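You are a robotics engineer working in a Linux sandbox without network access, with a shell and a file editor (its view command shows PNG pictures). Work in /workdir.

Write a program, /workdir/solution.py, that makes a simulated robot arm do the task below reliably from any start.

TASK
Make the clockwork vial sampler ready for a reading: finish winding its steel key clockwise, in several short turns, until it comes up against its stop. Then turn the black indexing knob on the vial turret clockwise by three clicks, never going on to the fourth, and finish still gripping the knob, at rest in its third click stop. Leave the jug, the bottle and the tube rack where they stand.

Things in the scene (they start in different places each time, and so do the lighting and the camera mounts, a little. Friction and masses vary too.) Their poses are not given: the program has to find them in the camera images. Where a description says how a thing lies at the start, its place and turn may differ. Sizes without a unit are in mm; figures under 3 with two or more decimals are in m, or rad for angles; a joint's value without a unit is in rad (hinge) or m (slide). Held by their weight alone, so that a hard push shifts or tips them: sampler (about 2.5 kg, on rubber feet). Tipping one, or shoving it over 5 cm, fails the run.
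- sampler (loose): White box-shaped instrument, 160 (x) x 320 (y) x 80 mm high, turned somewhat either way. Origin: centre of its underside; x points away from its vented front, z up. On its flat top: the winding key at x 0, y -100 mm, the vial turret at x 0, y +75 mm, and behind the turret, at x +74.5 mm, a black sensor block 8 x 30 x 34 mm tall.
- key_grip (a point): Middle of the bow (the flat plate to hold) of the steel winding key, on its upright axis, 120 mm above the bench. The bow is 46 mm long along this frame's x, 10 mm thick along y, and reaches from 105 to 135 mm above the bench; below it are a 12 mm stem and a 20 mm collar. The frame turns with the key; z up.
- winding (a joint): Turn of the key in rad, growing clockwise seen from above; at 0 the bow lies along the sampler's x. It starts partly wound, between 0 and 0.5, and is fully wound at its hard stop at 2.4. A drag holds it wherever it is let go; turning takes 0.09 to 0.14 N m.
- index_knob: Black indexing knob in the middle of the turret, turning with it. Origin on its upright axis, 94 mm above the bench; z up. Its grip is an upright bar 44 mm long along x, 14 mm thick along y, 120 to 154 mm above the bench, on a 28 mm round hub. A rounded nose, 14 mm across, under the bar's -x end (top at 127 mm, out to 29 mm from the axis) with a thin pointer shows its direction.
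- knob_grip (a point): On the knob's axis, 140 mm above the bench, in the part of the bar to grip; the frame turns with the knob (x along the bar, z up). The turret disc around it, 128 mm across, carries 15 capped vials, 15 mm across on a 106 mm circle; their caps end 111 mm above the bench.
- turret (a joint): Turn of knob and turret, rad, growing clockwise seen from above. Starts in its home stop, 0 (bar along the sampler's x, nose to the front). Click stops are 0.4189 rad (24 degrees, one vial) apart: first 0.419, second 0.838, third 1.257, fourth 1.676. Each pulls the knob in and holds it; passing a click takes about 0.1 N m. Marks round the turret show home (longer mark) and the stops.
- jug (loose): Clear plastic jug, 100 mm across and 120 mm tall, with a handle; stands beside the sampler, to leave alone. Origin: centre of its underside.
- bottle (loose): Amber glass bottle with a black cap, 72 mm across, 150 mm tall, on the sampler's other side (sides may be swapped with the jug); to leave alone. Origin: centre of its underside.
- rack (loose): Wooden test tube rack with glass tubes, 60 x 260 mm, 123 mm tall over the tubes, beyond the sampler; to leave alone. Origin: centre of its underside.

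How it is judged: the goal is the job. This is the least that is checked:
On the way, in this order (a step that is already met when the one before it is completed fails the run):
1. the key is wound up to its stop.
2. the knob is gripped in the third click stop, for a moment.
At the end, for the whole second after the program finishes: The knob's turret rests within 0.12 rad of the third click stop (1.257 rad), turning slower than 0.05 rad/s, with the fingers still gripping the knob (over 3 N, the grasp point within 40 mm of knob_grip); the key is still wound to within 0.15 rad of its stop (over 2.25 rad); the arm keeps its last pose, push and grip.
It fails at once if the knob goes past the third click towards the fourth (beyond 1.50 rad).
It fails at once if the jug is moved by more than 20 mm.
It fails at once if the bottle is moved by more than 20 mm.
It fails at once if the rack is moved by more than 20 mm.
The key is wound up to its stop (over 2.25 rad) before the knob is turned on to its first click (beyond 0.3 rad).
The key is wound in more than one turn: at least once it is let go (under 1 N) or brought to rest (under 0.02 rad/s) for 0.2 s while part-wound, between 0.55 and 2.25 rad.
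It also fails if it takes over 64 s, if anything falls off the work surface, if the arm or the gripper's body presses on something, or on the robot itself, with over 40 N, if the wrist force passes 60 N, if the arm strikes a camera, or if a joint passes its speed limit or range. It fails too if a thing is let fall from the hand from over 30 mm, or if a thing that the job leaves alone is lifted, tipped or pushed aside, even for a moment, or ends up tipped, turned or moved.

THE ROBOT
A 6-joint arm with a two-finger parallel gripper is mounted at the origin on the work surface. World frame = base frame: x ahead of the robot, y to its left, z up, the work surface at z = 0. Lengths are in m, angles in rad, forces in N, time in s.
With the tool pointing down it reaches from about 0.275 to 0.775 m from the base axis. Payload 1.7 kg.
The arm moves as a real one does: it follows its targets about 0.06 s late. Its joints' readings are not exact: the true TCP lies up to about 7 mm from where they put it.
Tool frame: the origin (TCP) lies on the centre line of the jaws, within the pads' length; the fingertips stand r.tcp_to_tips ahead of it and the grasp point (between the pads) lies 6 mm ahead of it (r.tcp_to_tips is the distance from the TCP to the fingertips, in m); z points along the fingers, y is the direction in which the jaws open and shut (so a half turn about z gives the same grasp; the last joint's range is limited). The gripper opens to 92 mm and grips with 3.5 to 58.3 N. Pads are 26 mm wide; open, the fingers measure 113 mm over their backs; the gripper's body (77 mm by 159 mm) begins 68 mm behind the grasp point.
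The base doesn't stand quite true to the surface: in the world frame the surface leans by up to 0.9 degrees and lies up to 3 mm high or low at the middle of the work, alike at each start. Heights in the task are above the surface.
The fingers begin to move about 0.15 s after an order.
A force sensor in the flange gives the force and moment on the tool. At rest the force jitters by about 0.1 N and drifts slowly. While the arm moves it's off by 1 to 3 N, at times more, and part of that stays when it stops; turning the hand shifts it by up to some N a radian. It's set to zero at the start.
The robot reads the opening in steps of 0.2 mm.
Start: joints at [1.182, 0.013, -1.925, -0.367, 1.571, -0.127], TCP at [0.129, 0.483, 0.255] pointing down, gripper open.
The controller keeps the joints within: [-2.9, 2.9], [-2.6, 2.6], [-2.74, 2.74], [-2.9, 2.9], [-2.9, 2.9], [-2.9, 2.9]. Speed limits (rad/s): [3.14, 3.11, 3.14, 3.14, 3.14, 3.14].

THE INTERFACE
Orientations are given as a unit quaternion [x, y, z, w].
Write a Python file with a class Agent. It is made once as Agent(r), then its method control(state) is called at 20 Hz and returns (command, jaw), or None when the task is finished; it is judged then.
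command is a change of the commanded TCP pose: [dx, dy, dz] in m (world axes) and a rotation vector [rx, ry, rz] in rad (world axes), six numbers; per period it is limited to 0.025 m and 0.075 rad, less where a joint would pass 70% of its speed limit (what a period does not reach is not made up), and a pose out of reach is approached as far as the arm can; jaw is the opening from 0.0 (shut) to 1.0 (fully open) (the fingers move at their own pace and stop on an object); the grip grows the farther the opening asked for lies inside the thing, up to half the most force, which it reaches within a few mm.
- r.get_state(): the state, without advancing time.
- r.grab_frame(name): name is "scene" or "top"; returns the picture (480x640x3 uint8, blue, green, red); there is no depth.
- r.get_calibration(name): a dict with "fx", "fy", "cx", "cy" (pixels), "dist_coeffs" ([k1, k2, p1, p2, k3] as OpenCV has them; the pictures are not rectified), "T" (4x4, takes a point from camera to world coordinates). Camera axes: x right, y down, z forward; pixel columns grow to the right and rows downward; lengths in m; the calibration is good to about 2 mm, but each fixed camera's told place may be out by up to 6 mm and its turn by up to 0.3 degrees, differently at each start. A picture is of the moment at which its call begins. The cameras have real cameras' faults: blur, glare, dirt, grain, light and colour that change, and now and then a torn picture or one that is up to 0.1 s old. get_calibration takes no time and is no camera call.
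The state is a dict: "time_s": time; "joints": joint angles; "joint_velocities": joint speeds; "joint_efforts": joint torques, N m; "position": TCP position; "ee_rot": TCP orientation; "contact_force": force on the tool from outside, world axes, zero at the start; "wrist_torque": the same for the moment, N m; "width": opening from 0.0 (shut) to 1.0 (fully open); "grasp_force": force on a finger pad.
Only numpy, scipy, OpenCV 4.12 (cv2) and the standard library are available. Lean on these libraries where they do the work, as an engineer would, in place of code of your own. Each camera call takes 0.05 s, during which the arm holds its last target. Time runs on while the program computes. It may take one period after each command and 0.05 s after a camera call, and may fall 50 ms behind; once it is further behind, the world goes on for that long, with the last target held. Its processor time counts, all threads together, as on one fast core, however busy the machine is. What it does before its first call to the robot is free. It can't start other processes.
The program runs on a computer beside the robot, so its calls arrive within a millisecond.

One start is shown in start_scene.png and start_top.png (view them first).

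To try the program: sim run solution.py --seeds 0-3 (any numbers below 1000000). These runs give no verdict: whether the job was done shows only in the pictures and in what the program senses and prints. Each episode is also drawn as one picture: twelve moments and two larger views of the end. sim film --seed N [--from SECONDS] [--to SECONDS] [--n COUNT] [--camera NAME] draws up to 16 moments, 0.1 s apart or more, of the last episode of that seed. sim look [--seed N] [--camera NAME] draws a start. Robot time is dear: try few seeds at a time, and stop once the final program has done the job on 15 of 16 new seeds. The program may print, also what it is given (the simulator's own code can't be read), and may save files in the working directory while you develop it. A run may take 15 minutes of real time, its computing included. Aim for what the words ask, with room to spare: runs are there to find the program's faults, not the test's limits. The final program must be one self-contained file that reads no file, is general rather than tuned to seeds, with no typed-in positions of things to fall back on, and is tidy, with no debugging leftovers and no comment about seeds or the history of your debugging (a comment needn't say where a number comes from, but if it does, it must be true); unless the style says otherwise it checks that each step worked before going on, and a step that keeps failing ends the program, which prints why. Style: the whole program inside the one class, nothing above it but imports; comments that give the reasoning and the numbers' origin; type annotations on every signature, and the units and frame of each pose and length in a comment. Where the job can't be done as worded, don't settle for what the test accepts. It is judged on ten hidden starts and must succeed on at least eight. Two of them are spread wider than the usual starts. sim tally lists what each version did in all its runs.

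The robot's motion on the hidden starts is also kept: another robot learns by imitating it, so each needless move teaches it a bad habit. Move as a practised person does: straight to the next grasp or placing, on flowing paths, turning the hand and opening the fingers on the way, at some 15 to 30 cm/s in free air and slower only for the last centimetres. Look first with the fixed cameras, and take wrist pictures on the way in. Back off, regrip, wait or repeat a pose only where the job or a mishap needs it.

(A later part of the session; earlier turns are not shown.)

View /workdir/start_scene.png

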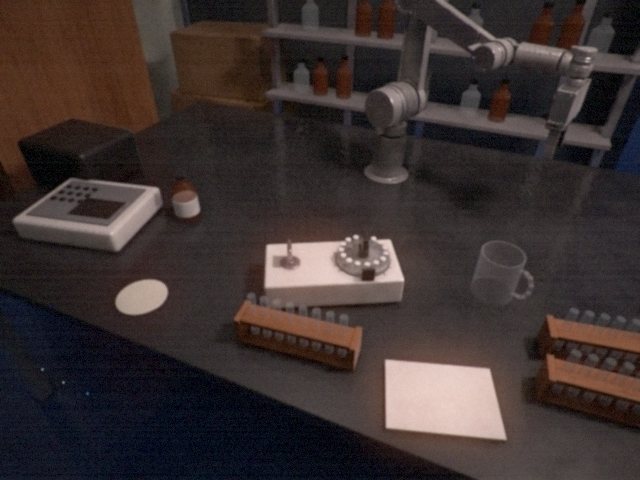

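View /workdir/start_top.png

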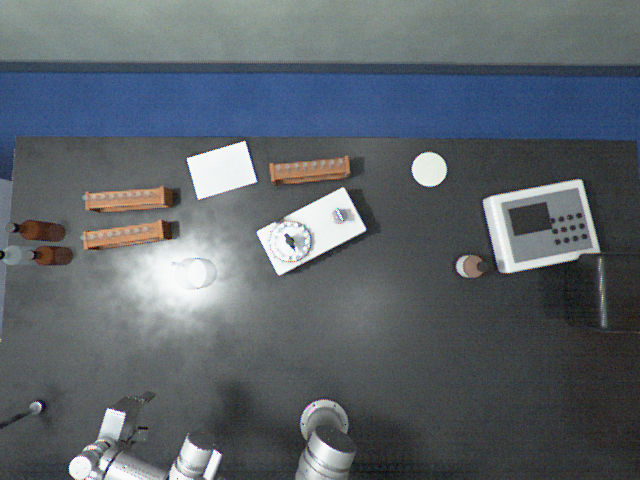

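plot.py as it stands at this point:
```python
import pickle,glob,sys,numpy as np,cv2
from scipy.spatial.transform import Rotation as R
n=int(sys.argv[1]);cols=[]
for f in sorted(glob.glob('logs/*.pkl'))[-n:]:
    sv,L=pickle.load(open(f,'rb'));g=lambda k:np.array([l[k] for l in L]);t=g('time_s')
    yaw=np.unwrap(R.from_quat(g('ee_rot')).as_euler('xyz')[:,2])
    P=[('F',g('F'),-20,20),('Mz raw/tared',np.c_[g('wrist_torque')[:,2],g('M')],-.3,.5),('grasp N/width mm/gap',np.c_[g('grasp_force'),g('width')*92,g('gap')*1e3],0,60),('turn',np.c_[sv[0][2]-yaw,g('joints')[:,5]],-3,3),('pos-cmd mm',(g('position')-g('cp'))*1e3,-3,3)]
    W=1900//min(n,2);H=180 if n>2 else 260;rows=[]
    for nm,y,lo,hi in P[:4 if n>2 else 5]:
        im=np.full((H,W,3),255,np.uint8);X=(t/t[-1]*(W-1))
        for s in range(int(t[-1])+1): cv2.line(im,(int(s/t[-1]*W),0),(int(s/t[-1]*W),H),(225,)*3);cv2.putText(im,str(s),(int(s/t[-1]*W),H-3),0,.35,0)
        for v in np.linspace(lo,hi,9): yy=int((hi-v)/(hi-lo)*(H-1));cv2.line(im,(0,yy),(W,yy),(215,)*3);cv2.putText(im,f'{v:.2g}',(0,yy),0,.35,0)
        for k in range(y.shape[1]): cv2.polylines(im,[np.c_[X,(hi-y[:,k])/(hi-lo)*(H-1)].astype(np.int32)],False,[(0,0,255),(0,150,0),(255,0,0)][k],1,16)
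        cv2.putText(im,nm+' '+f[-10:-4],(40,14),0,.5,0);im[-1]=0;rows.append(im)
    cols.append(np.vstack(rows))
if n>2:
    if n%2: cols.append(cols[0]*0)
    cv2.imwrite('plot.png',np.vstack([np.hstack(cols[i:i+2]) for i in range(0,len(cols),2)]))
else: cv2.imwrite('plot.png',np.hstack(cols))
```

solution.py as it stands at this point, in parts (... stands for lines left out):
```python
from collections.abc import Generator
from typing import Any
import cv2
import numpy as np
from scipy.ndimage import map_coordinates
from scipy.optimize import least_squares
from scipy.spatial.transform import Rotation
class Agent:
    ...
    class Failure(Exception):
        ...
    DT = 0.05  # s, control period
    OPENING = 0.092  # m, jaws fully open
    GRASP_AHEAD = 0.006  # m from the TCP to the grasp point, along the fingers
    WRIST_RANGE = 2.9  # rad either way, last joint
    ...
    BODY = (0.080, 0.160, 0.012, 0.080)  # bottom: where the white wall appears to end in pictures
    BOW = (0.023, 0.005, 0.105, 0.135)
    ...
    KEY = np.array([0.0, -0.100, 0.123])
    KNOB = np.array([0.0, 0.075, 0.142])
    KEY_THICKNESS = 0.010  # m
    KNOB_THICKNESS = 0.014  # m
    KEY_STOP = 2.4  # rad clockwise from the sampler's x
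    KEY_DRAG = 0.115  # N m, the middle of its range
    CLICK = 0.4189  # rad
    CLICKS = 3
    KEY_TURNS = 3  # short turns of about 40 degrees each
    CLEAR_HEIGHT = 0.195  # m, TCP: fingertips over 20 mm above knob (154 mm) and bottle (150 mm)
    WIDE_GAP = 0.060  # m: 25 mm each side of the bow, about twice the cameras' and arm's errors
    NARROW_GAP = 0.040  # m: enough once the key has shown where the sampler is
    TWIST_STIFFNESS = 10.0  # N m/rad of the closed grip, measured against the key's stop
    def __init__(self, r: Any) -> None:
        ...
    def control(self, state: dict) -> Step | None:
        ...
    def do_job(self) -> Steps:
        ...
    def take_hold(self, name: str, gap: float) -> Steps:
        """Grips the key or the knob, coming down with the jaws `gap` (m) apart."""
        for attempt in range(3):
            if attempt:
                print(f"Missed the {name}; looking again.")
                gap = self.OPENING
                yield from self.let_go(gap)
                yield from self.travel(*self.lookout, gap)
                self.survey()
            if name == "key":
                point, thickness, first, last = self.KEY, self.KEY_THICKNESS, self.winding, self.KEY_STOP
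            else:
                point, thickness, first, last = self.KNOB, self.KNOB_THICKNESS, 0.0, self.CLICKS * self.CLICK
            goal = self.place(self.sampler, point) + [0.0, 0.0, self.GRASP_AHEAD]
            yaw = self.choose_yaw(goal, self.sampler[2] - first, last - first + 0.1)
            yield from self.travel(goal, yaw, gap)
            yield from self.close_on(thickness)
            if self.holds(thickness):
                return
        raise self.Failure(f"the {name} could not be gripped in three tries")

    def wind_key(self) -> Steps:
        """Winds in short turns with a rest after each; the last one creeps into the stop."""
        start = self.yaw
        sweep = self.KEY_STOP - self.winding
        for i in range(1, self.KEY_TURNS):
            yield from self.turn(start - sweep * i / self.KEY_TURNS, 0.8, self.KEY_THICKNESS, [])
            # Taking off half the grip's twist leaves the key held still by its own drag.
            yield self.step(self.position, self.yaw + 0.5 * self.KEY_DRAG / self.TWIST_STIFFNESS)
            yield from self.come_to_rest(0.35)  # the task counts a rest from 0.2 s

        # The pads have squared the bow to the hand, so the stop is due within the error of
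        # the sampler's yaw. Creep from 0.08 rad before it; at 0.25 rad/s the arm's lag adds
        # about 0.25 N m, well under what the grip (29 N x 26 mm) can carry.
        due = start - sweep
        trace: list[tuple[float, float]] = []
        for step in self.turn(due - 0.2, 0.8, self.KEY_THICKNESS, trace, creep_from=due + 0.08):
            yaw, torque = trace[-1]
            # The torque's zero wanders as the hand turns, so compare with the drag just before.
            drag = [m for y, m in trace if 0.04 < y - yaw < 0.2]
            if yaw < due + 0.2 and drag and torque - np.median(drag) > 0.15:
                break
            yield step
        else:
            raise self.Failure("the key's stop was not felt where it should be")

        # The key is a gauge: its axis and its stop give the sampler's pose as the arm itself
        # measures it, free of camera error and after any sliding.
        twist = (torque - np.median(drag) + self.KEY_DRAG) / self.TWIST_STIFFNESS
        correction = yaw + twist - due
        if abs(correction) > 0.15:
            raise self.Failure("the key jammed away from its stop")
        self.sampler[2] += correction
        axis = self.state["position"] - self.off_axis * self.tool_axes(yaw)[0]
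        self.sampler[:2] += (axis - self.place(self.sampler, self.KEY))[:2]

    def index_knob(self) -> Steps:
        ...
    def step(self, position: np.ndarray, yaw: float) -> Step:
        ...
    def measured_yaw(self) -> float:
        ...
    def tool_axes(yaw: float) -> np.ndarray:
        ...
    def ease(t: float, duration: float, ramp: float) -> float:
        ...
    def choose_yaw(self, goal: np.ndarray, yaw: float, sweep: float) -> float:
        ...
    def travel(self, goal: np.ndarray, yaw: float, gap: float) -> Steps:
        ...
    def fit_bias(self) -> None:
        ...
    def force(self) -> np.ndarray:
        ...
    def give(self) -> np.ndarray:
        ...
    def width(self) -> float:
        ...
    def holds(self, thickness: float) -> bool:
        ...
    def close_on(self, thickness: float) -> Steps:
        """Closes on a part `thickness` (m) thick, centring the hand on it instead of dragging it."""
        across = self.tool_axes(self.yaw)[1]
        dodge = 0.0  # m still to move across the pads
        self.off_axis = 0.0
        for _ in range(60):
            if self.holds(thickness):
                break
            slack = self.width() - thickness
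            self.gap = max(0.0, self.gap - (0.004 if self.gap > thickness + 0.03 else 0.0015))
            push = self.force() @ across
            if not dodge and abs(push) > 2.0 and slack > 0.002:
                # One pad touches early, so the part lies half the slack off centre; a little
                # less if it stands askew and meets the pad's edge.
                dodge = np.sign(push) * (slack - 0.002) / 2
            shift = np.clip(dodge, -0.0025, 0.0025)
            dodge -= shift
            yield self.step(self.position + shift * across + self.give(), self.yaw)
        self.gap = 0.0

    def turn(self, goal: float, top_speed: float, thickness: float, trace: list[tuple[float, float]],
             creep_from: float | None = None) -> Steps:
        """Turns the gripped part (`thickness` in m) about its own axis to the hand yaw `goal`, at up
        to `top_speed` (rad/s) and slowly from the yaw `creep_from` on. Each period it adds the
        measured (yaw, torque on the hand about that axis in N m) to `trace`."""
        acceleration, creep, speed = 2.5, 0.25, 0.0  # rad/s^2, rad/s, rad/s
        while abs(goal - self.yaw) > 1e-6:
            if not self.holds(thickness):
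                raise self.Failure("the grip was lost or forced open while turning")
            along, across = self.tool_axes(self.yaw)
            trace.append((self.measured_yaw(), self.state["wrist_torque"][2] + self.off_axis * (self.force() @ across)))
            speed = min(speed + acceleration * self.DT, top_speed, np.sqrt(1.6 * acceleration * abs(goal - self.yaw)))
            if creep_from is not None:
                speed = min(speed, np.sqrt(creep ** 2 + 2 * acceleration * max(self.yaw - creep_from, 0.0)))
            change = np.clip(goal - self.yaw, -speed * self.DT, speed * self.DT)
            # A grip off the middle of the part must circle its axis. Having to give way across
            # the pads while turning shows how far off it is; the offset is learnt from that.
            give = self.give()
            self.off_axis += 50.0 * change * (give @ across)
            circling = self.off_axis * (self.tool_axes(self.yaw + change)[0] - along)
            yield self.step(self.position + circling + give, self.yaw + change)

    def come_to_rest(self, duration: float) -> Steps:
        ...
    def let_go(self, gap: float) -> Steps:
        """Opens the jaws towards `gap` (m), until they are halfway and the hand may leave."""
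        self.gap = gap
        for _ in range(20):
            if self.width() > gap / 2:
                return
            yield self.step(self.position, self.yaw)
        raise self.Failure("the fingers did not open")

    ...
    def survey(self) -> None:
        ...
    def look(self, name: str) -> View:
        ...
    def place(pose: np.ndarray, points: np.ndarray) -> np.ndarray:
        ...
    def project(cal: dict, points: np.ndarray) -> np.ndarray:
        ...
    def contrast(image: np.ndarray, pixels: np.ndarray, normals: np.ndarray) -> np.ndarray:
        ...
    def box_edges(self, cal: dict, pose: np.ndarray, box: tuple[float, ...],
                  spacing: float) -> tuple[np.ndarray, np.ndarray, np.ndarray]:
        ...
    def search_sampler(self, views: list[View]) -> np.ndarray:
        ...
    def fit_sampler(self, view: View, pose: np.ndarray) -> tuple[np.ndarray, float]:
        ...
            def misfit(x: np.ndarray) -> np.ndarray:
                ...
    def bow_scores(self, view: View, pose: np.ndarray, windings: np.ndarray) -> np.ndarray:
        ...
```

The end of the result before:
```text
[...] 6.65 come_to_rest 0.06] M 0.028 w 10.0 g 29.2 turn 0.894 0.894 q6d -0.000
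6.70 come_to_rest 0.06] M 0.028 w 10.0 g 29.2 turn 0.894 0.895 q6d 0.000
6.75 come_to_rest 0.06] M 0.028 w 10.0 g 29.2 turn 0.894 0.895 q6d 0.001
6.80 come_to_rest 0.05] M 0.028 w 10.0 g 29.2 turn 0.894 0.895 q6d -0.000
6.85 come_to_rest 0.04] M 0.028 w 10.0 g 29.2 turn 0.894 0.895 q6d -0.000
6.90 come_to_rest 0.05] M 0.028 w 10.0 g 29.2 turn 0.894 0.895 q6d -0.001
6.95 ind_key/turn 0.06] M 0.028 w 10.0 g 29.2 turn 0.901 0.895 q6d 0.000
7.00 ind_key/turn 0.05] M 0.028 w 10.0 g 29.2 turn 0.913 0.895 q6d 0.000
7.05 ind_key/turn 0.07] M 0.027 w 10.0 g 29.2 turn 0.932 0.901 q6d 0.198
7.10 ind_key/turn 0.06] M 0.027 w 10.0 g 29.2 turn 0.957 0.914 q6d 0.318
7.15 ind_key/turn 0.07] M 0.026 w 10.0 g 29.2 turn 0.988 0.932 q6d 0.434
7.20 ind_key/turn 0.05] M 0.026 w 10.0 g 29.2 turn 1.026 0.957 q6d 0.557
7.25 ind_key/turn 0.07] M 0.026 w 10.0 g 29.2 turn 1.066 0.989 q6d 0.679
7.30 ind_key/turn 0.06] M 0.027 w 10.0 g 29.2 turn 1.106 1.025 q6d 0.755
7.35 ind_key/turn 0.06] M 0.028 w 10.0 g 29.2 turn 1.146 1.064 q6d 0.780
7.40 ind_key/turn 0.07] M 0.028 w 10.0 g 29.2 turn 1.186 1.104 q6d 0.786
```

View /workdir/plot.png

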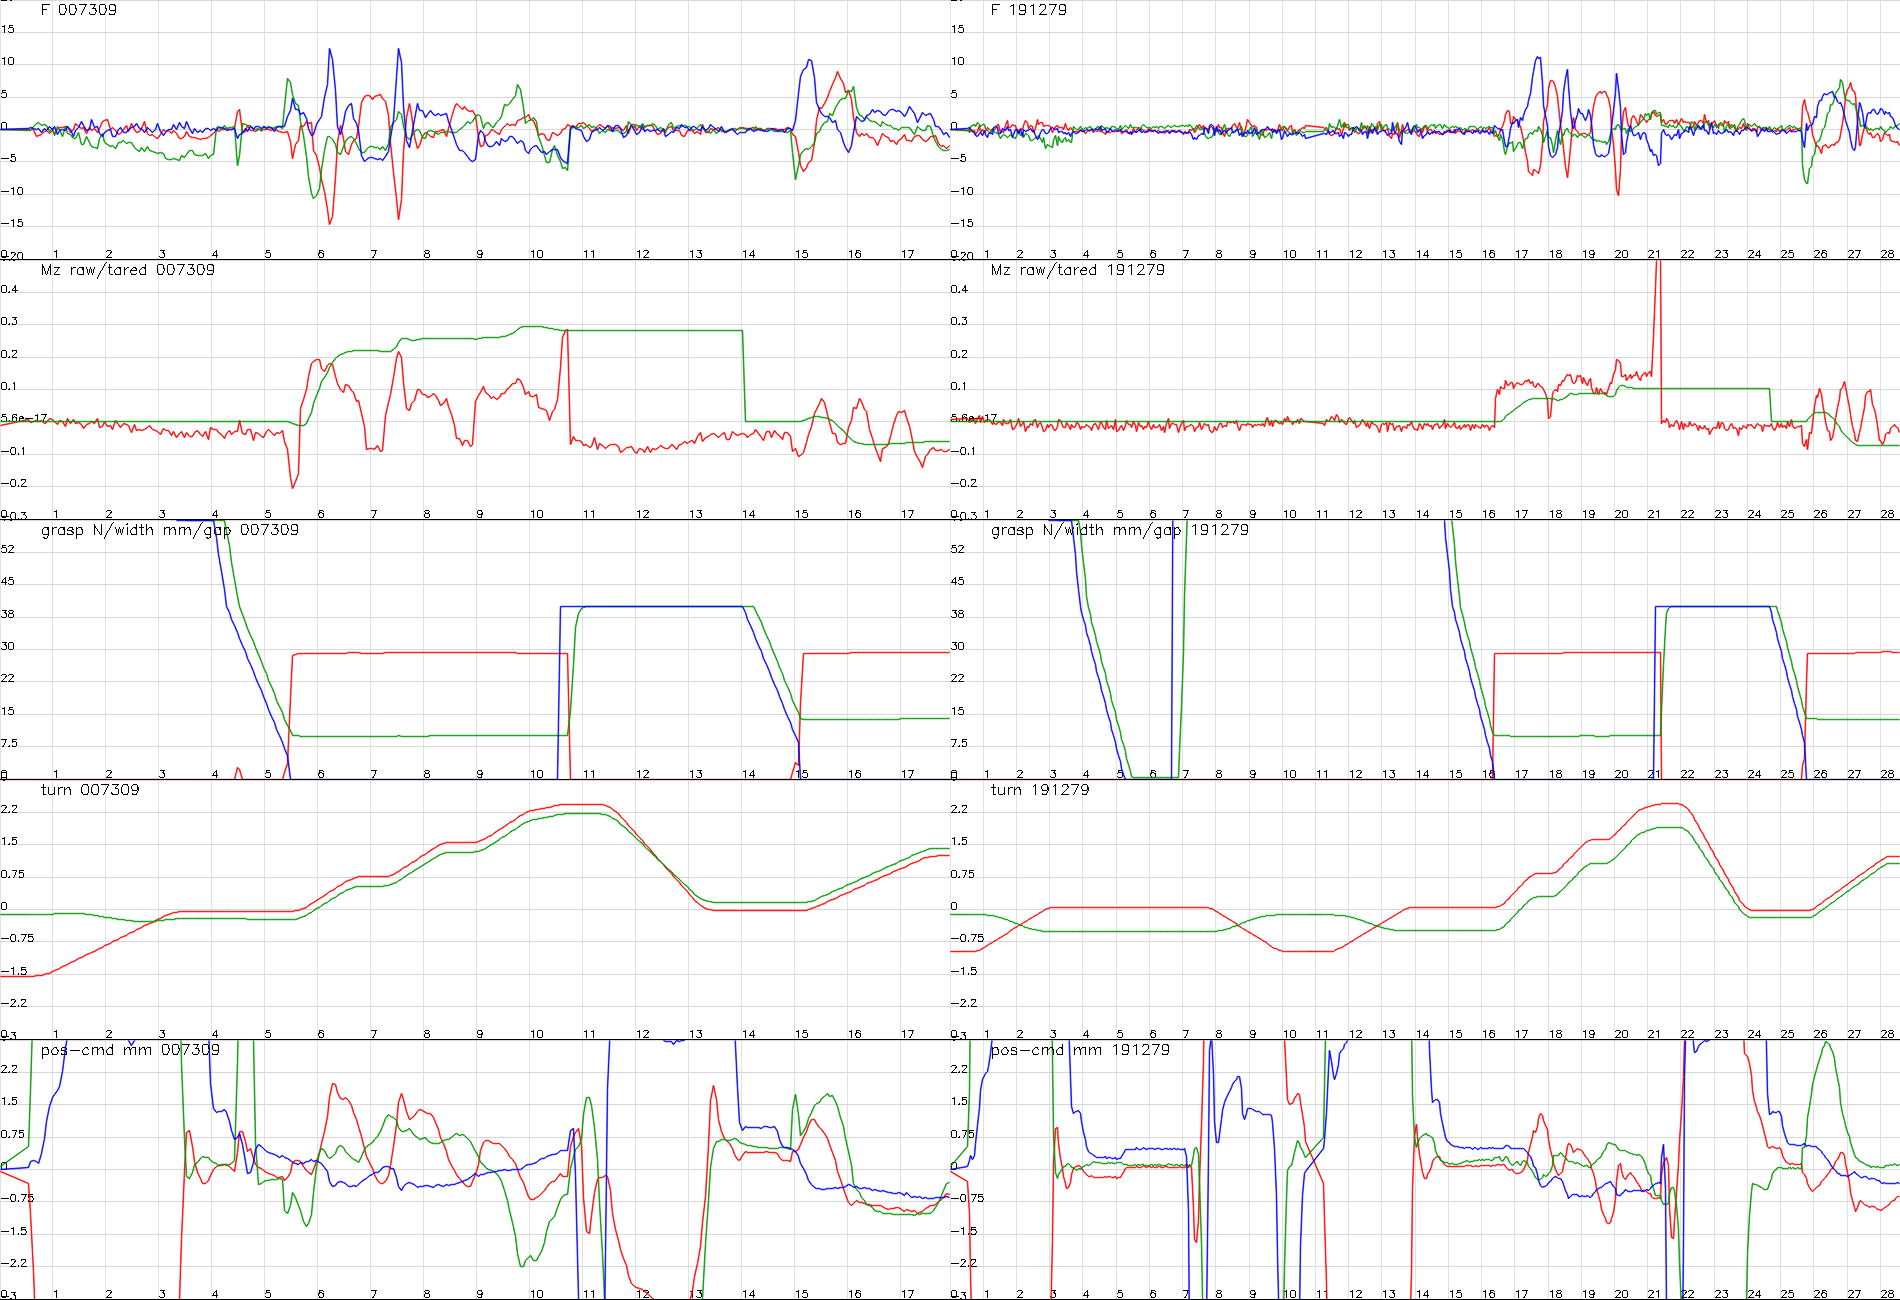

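```bash
cd /workdir; python3 - <<'E'
s=open('solution.py').read()
s=s.replace('''            # Taking off half the grip's twist leaves the key held still by its own drag.
''','''            # Once the arm has caught up, taking off half the grip's twist leaves the key held
            # still by its own drag.
            for _ in range(2):
                yield self.step(self.position + self.give(), self.yaw)
''')
s=s.replace("self.come_to_rest(0.35)","self.come_to_rest(0.3)")
s=s.replace('''            if self.holds(thickness):
                break
            slack = self.width() - thickness
''','''            slack = self.width() - thickness
            if self.holds(thickness) or slack < -0.005:  # gripped, or nothing is there
                break
''')
s=s.replace('''            trace.append((self.measured_yaw(), self.state["wrist_torque"][2] + self.off_axis * (self.force() @ across)))
''','''            torque = self.state["wrist_torque"][2] + self.off_axis * (self.force() @ across)
            trace.append((self.measured_yaw(), torque))
''')
s=s.replace('''            speed = min(speed + acceleration * self.DT, top_speed, np.sqrt(1.6 * acceleration * abs(goal - self.yaw)))
''','''            braking = np.sqrt(1.6 * acceleration * abs(goal - self.yaw))
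            speed = min(speed + acceleration * self.DT, top_speed, braking)
''')
open('solution.py','w').write(s)
E
python3 mk.py; sim run dev.py --seeds 6,8 | grep -v drawn; python3 plot.py 2
```

View /workdir/plot.png

```text
seed 6: ran (18.64 s, 0.19 s of it while the program computed)
  peaks (forces smoothed over 0.04 s; joint_speed as a share of its limit): {'wrist_N': 15.09, 'joint_speed': 0.5}
  printed:
    logs/1799215055864556380.pkl survey [ 0.5597 -0.1113 -0.4789] 0.45
    stop corr 0.007 off_axis -4.0 shift [-0.7 -0.5  4.5]
    ripple 0.082 short 0.009 off_axis -2.2
    Done: the key is at its stop and the knob is held in its third click.
    moved mm/mrad [ 0.1 -0.6  6.1] 0.55 q6 max 2.71
seed 8: ran (18.84 s, 0.19 s of it while the program computed)
  peaks (forces smoothed over 0.04 s; joint_speed as a share of its limit): {'wrist_N': 15.89, 'joint_speed': 0.37}
  printed:
    logs/1799215055883360498.pkl survey [ 0.4277  0.0254 -0.0489] 0.25
    stop corr 0.014 off_axis 5.1 shift [-2.4  0.4  6.4]
    ripple 0.082 short 0.016 off_axis -3.3
    Done: the key is at its stop and the knob is held in its third click.
    moved mm/mrad [ 0.  -0.2 -0.7] 0.76 q6 max 2.14
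2 run
```

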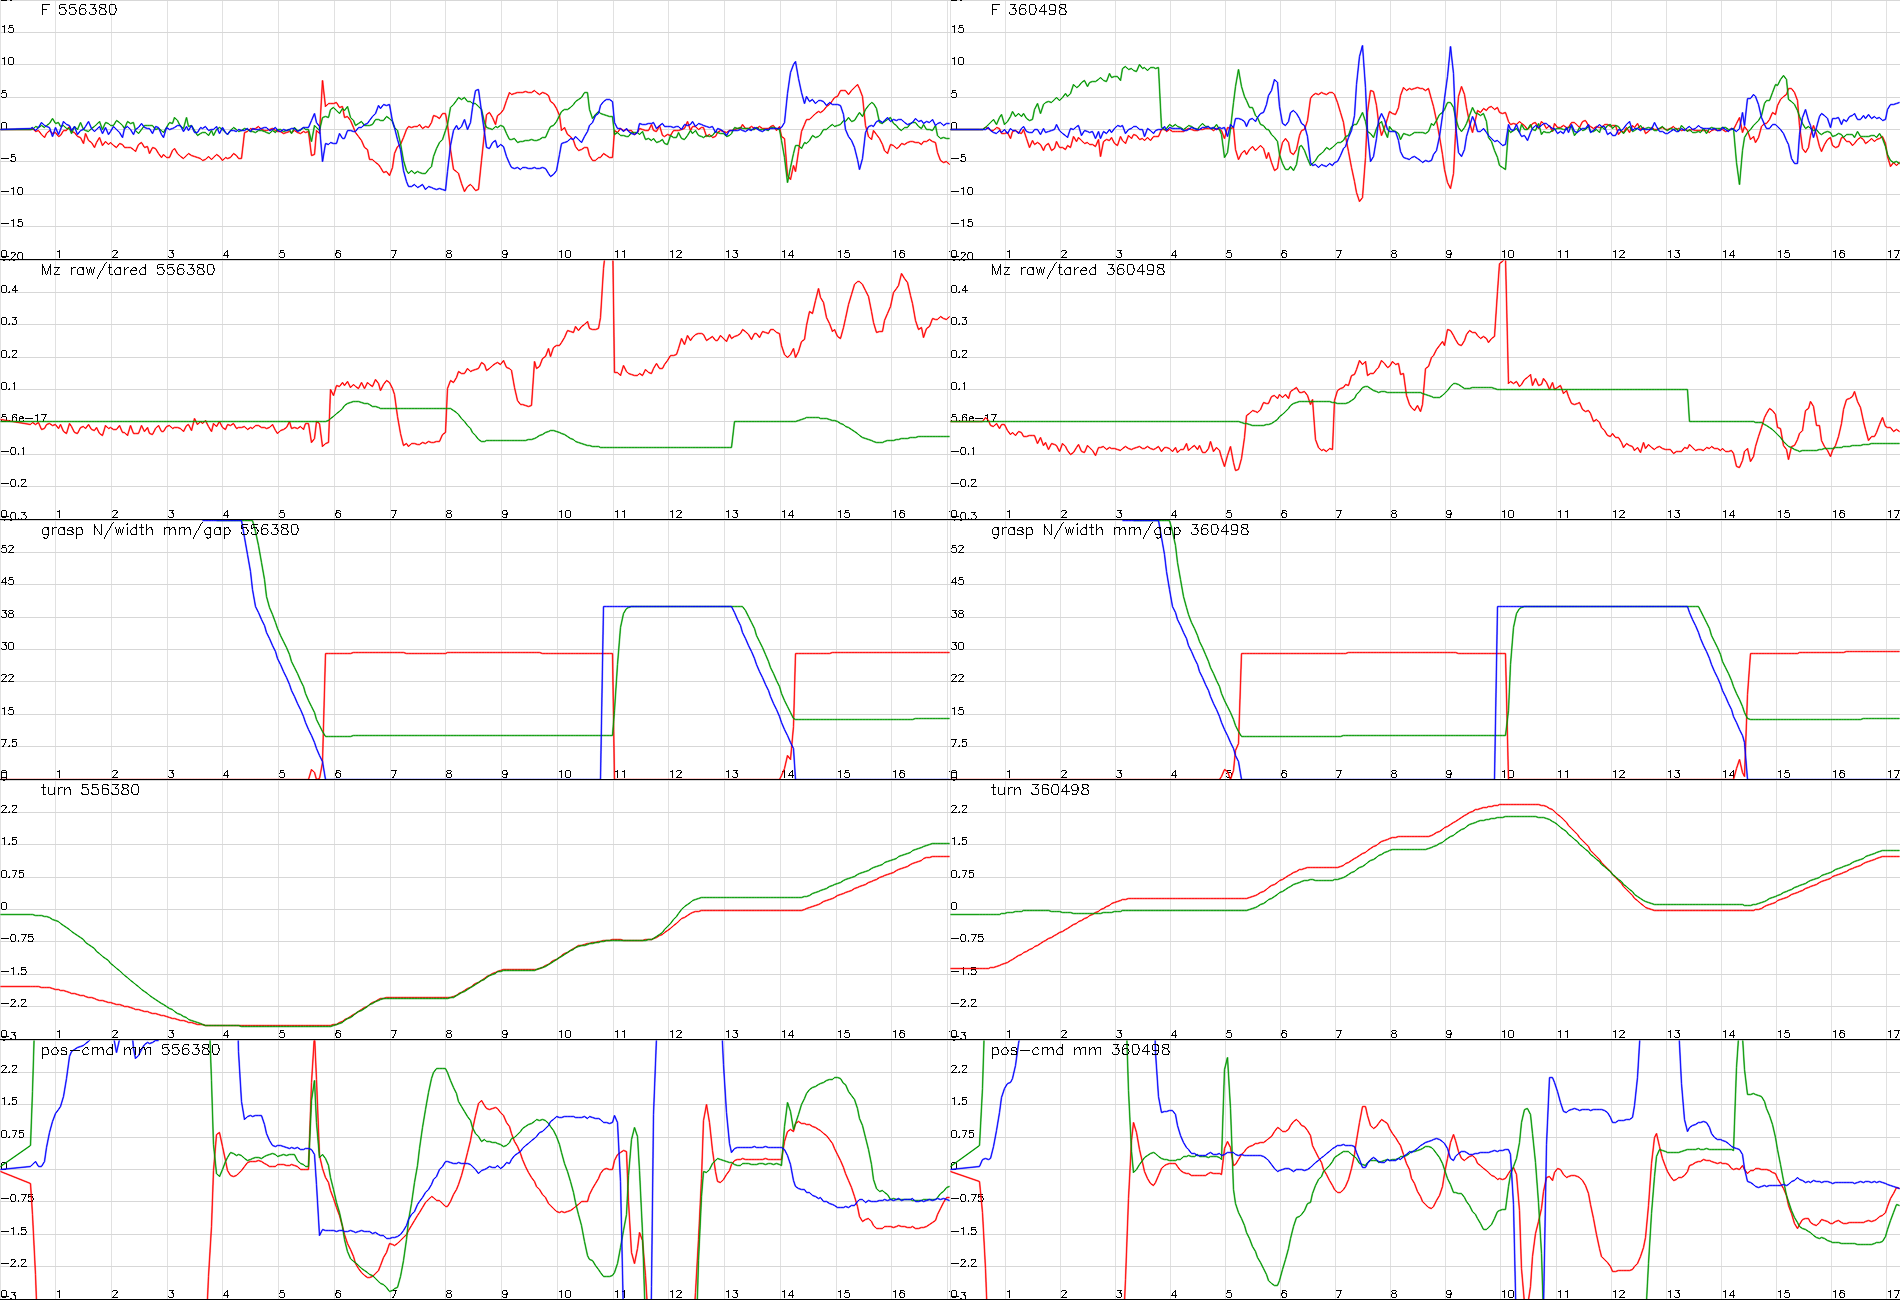

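```bash
cd /workdir; python3 - <<'E'
s=open('solution.py').read()
s=s.replace('''            # Once the arm has caught up, taking off half the grip's twist leaves the key held
            # still by its own drag.
            for _ in range(2):
                yield self.step(self.position + self.give(), self.yaw)
            yield self.step(self.position, self.yaw + 0.5 * self.KEY_DRAG / self.TWIST_STIFFNESS)
''','''            # Once the arm has caught up, easing back 0.004 rad takes twist off the grip and
            # leaves the key held still by its own drag.
            for ease_back in (0.0, 0.0, 0.004):
                yield self.step(self.position, self.yaw + ease_back)
''')
s=s.replace('''            yield self.step(self.position + self.give(), self.yaw)
        raise self.Failure("the hand did not''','''            yield self.step(self.position, self.yaw)
        raise self.Failure("the hand did not''')
open('solution.py','w').write(s)
E
sim run solution.py --seeds 1000-1007
```

```text
seed 1000: ran (19.35 s, 0.2 s of it while the program computed)
  peaks (forces smoothed over 0.04 s; joint_speed as a share of its limit): {'wrist_N': 11.87, 'joint_speed': 0.39}
  printed:
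    Done: the key is at its stop and the knob is held in its third click.
seed 1001: ran (19.5 s, 0.2 s of it while the program computed)
  peaks (forces smoothed over 0.04 s; joint_speed as a share of its limit): {'wrist_N': 12.0, 'joint_speed': 0.39}
  printed:
    Done: the key is at its stop and the knob is held in its third click.
seed 1002: ran (18.73 s, 0.18 s of it while the program computed)
  peaks (forces smoothed over 0.04 s; joint_speed as a share of its limit): {'wrist_N': 13.23, 'joint_speed': 0.37}
  printed:
    Done: the key is at its stop and the knob is held in its third click.
seed 1003: ran (18.94 s, 0.19 s of it while the program computed)
  peaks (forces smoothed over 0.04 s; joint_speed as a share of its limit): {'wrist_N': 12.12, 'joint_speed': 0.39}
  printed:
    Done: the key is at its stop and the knob is held in its third click.
seed 1004: ran (19.13 s, 0.18 s of it while the program computed)
  peaks (forces smoothed over 0.04 s; joint_speed as a share of its limit): {'wrist_N': 13.51, 'joint_speed': 0.38}
  printed:
    Done: the key is at its stop and the knob is held in its third click.
seed 1005: ran (18.98 s, 0.18 s of it while the program computed)
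  peaks (forces smoothed over 0.04 s; joint_speed as a share of its limit): {'wrist_N': 11.72, 'joint_speed': 0.39}
  printed:
    Done: the key is at its stop and the knob is held in its third click.
seed 1006: ran (18.65 s, 0.2 s of it while the program computed)
  peaks (forces smoothed over 0.04 s; joint_speed as a share of its limit): {'wrist_N': 10.04, 'joint_speed': 0.39}
  printed:
    Done: the key is at its stop and the knob is held in its third click.
seed 1007: ran (18.78 s, 0.18 s of it while the program computed)
  peaks (forces smoothed over 0.04 s; joint_speed as a share of its limit): {'wrist_N': 9.6, 'joint_speed': 0.38}
  printed:
    Done: the key is at its stop and the knob is held in its third click.
seed 1000 drawn, picture: /workdir/pics/film_36_1000.png
seed 1001 drawn, picture: /workdir/pics/film_36_1001.png
seed 1002 drawn, picture: /workdir/pics/film_36_1002.png
seed 1003 drawn, picture: /workdir/pics/film_36_1003.png
seed 1004 drawn, picture: /workdir/pics/film_36_1004.png
seed 1005 drawn, picture: /workdir/pics/film_36_1005.png
seed 1006 drawn, picture: /workdir/pics/film_36_1006.png
seed 1007 drawn, picture: /workdir/pics/film_36_1007.png
8 run
```

```bash
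cd /workdir; sim run solution.py --seeds 1008-1015 | grep -v drawn; sim tally; python3 -c "
import cv2,glob,numpy as np
fs=sorted(glob.glob('pics/film_*_10[01]?.png'));print(len(fs))
o=[cv2.resize(cv2.imread(f)[675:,:600][130:340,170:450],None,fx=1.7,fy=1.7,interpolation=2) for f in fs]
cv2.imwrite('z0.png',np.vstack([np.hstack(o[i:i+4]) for i in range(0,16,4)]))"
```

View /workdir/z0.png

View /workdir/pics/film_36_1002.png

```text
seed 1008: ran (18.49 s, 0.19 s of it while the program computed)
  peaks (forces smoothed over 0.04 s; joint_speed as a share of its limit): {'wrist_N': 9.48, 'joint_speed': 0.39}
  printed:
    Done: the key is at its stop and the knob is held in its third click.
seed 1009: ran (18.99 s, 0.19 s of it while the program computed)
  peaks (forces smoothed over 0.04 s; joint_speed as a share of its limit): {'wrist_N': 11.7, 'joint_speed': 0.4}
  printed:
    Done: the key is at its stop and the knob is held in its third click.
seed 1010: ran (18.76 s, 0.21 s of it while the program computed)
  peaks (forces smoothed over 0.04 s; joint_speed as a share of its limit): {'wrist_N': 8.39, 'joint_speed': 0.39}
  printed:
    Done: the key is at its stop and the knob is held in its third click.
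seed 1011: ran (19.22 s, 0.22 s of it while the program computed)
  peaks (forces smoothed over 0.04 s; joint_speed as a share of its limit): {'wrist_N': 18.63, 'joint_speed': 0.38}
  printed:
    Done: the key is at its stop and the knob is held in its third click.
seed 1012: ran (18.83 s, 0.18 s of it while the program computed)
  peaks (forces smoothed over 0.04 s; joint_speed as a share of its limit): {'wrist_N': 16.44, 'joint_speed': 0.39}
  printed:
    Done: the key is at its stop and the knob is held in its third click.
seed 1013: ran (19.18 s, 0.18 s of it while the program computed)
  peaks (forces smoothed over 0.04 s; joint_speed as a share of its limit): {'wrist_N': 10.35, 'joint_speed': 0.4}
  printed:
    Done: the key is at its stop and the knob is held in its third click.
seed 1014: ran (19.37 s, 0.17 s of it while the program computed)
  peaks (forces smoothed over 0.04 s; joint_speed as a share of its limit): {'wrist_N': 13.05, 'joint_speed': 0.4}
  printed:
    Done: the key is at its stop and the knob is held in its third click.
seed 1015: ran (18.97 s, 0.17 s of it while the program computed)
  peaks (forces smoothed over 0.04 s; joint_speed as a share of its limit): {'wrist_N': 9.65, 'joint_speed': 0.38}
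  printed:
    Done: the key is at its stop and the knob is held in its third click.
8 run
version 1, probe.py: 2 runs, on seeds 0-1; peak wrist force 0 N, highest fall 0 mm, largest shift of a thing to be left alone 0 mm
version 2, probe.py: 14 runs, on seeds 2-15; peak wrist force 0 N, highest fall 0 mm, largest shift of a thing to be left alone 0 mm
version 3, dev.py: 2 runs, on seeds 0-1; peak wrist force 14 N, highest fall 0 mm, largest shift of a thing to be left alone 0 mm
version 4, dev.py: 2 runs, on seeds 0-1; peak wrist force 14 N, highest fall 0 mm, largest shift of a thing to be left alone 0 mm
version 5, dev.py: 4 runs, on seeds 9-12; peak wrist force 16 N, highest fall 0 mm, largest shift of a thing to be left alone 0 mm
version 6, dev.py: 1 runs, on seeds 7; peak wrist force 18 N, highest fall 0 mm, largest shift of a thing to be left alone 0 mm
version 7, dev.py: 1 runs, on seeds 3; peak wrist force 13 N, highest fall 0 mm, largest shift of a thing to be left alone 0 mm
version 8, dev.py: 2 runs, on seeds 6,8; peak wrist force 16 N, highest fall 0 mm, largest shift of a thing to be left alone 0 mm
version 9, solution.py as it stands: 16 runs, on seeds 1000-1015; peak wrist force 19 N, highest fall 0 mm, largest shift of a thing to be left alone 0 mm
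16
```

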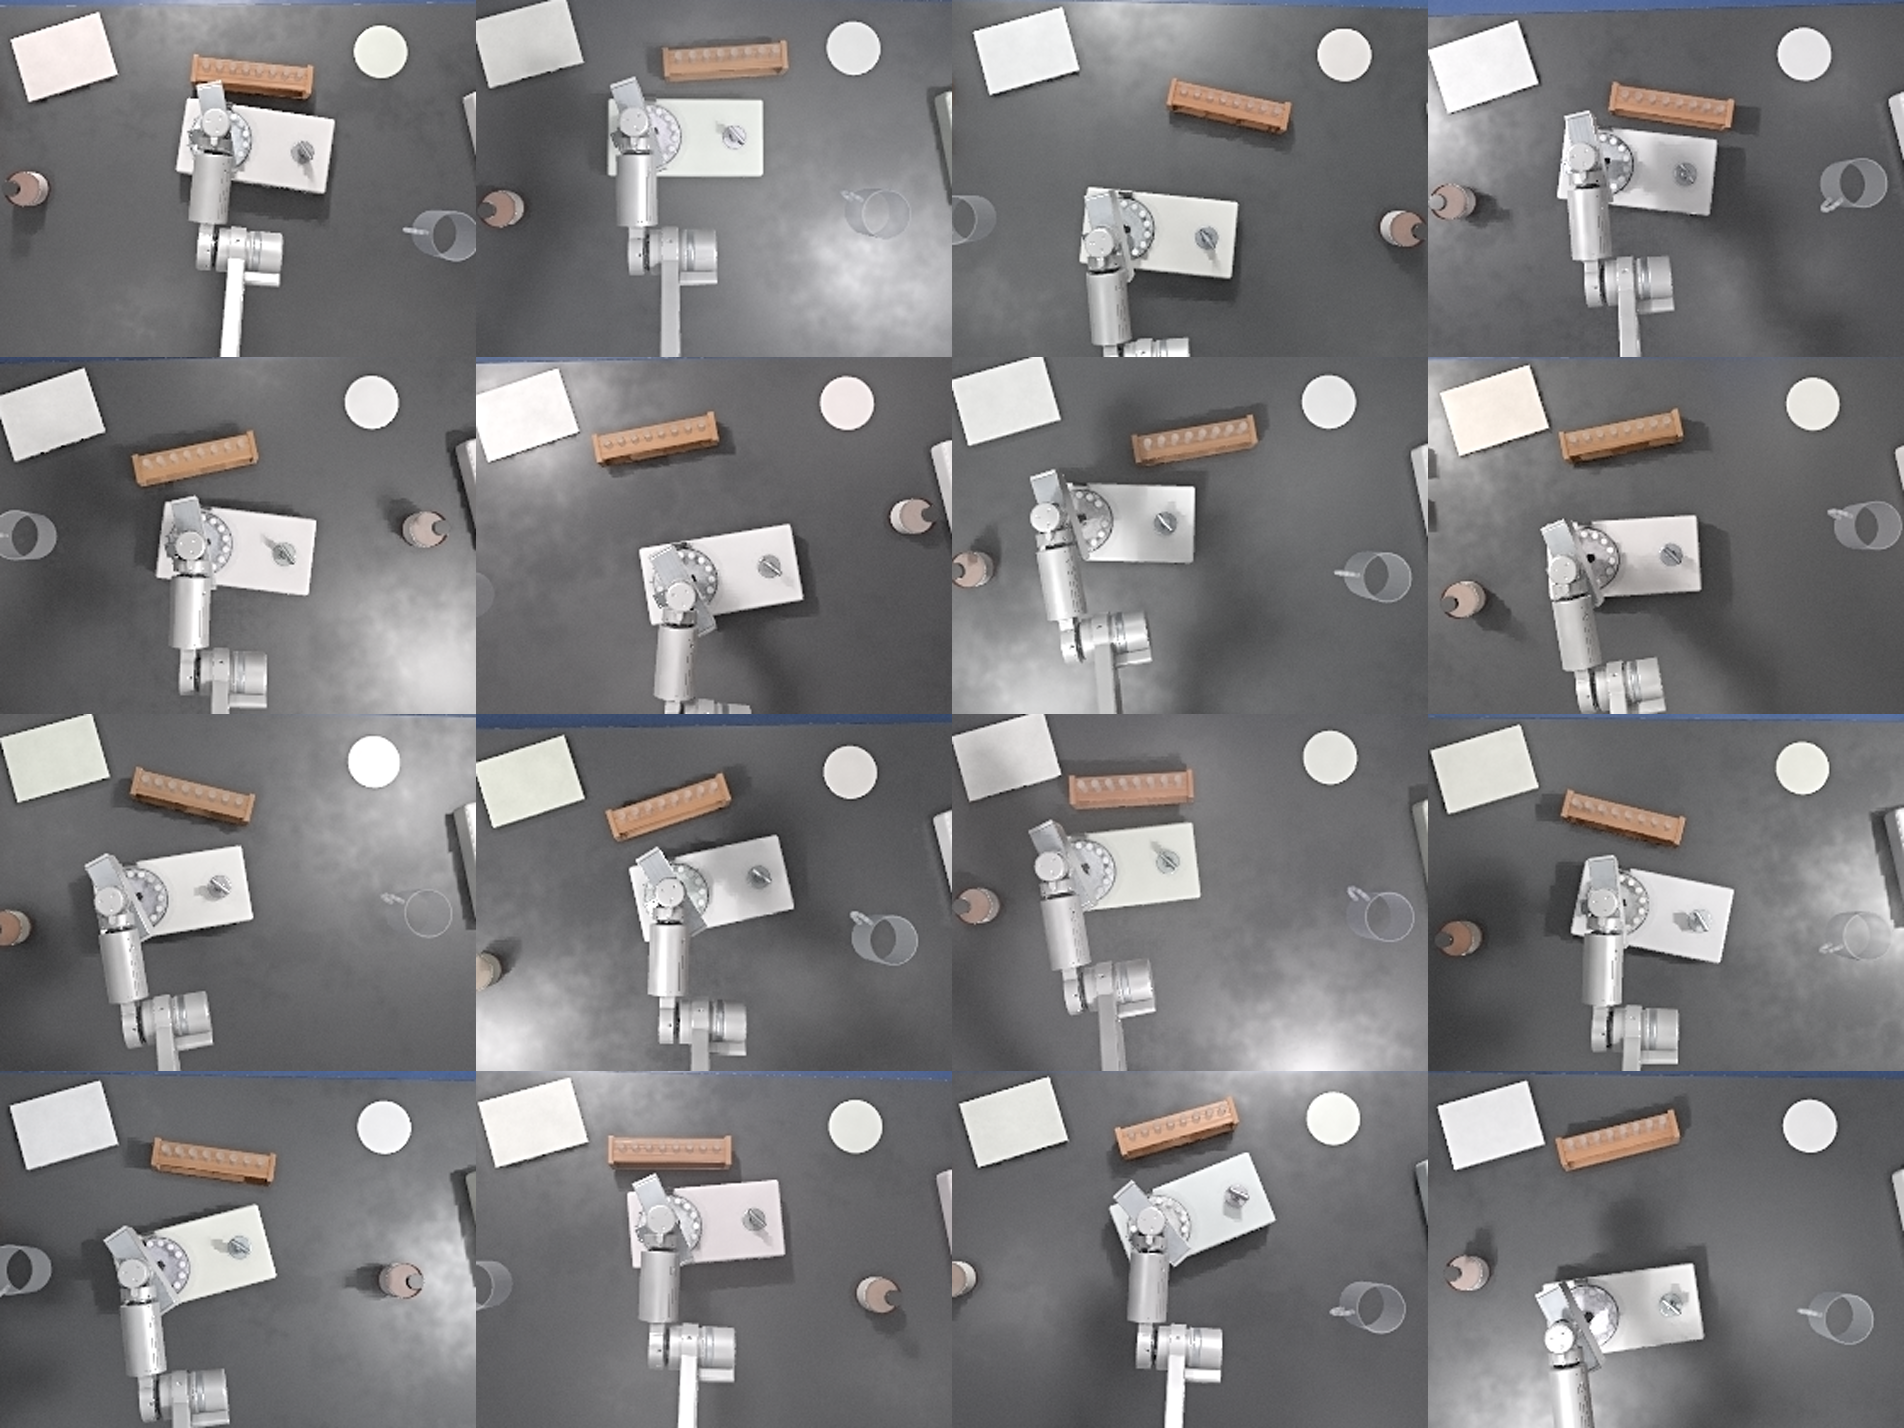

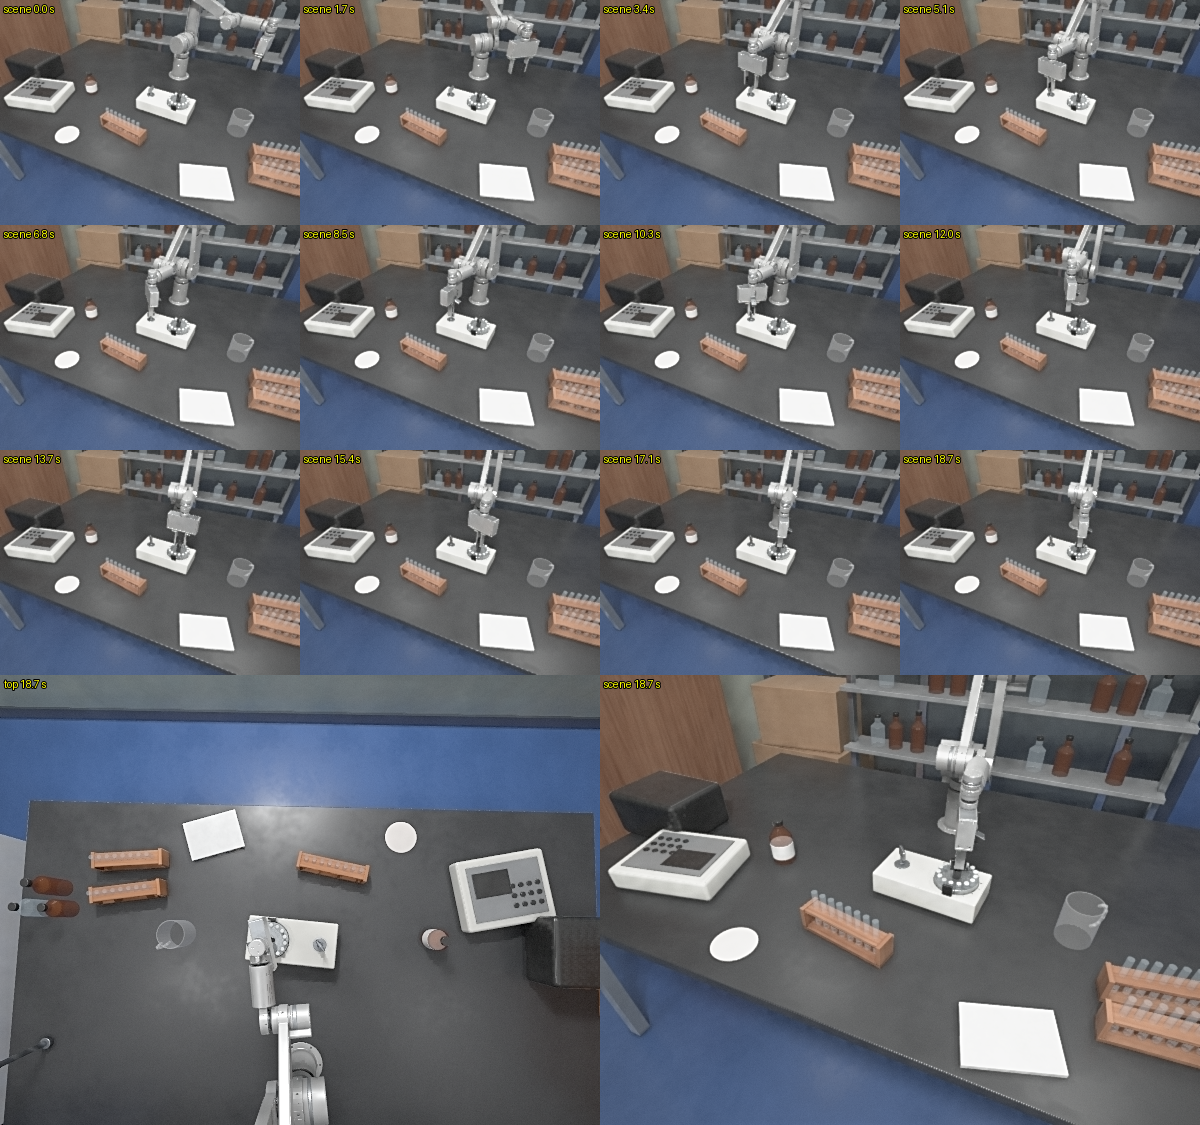

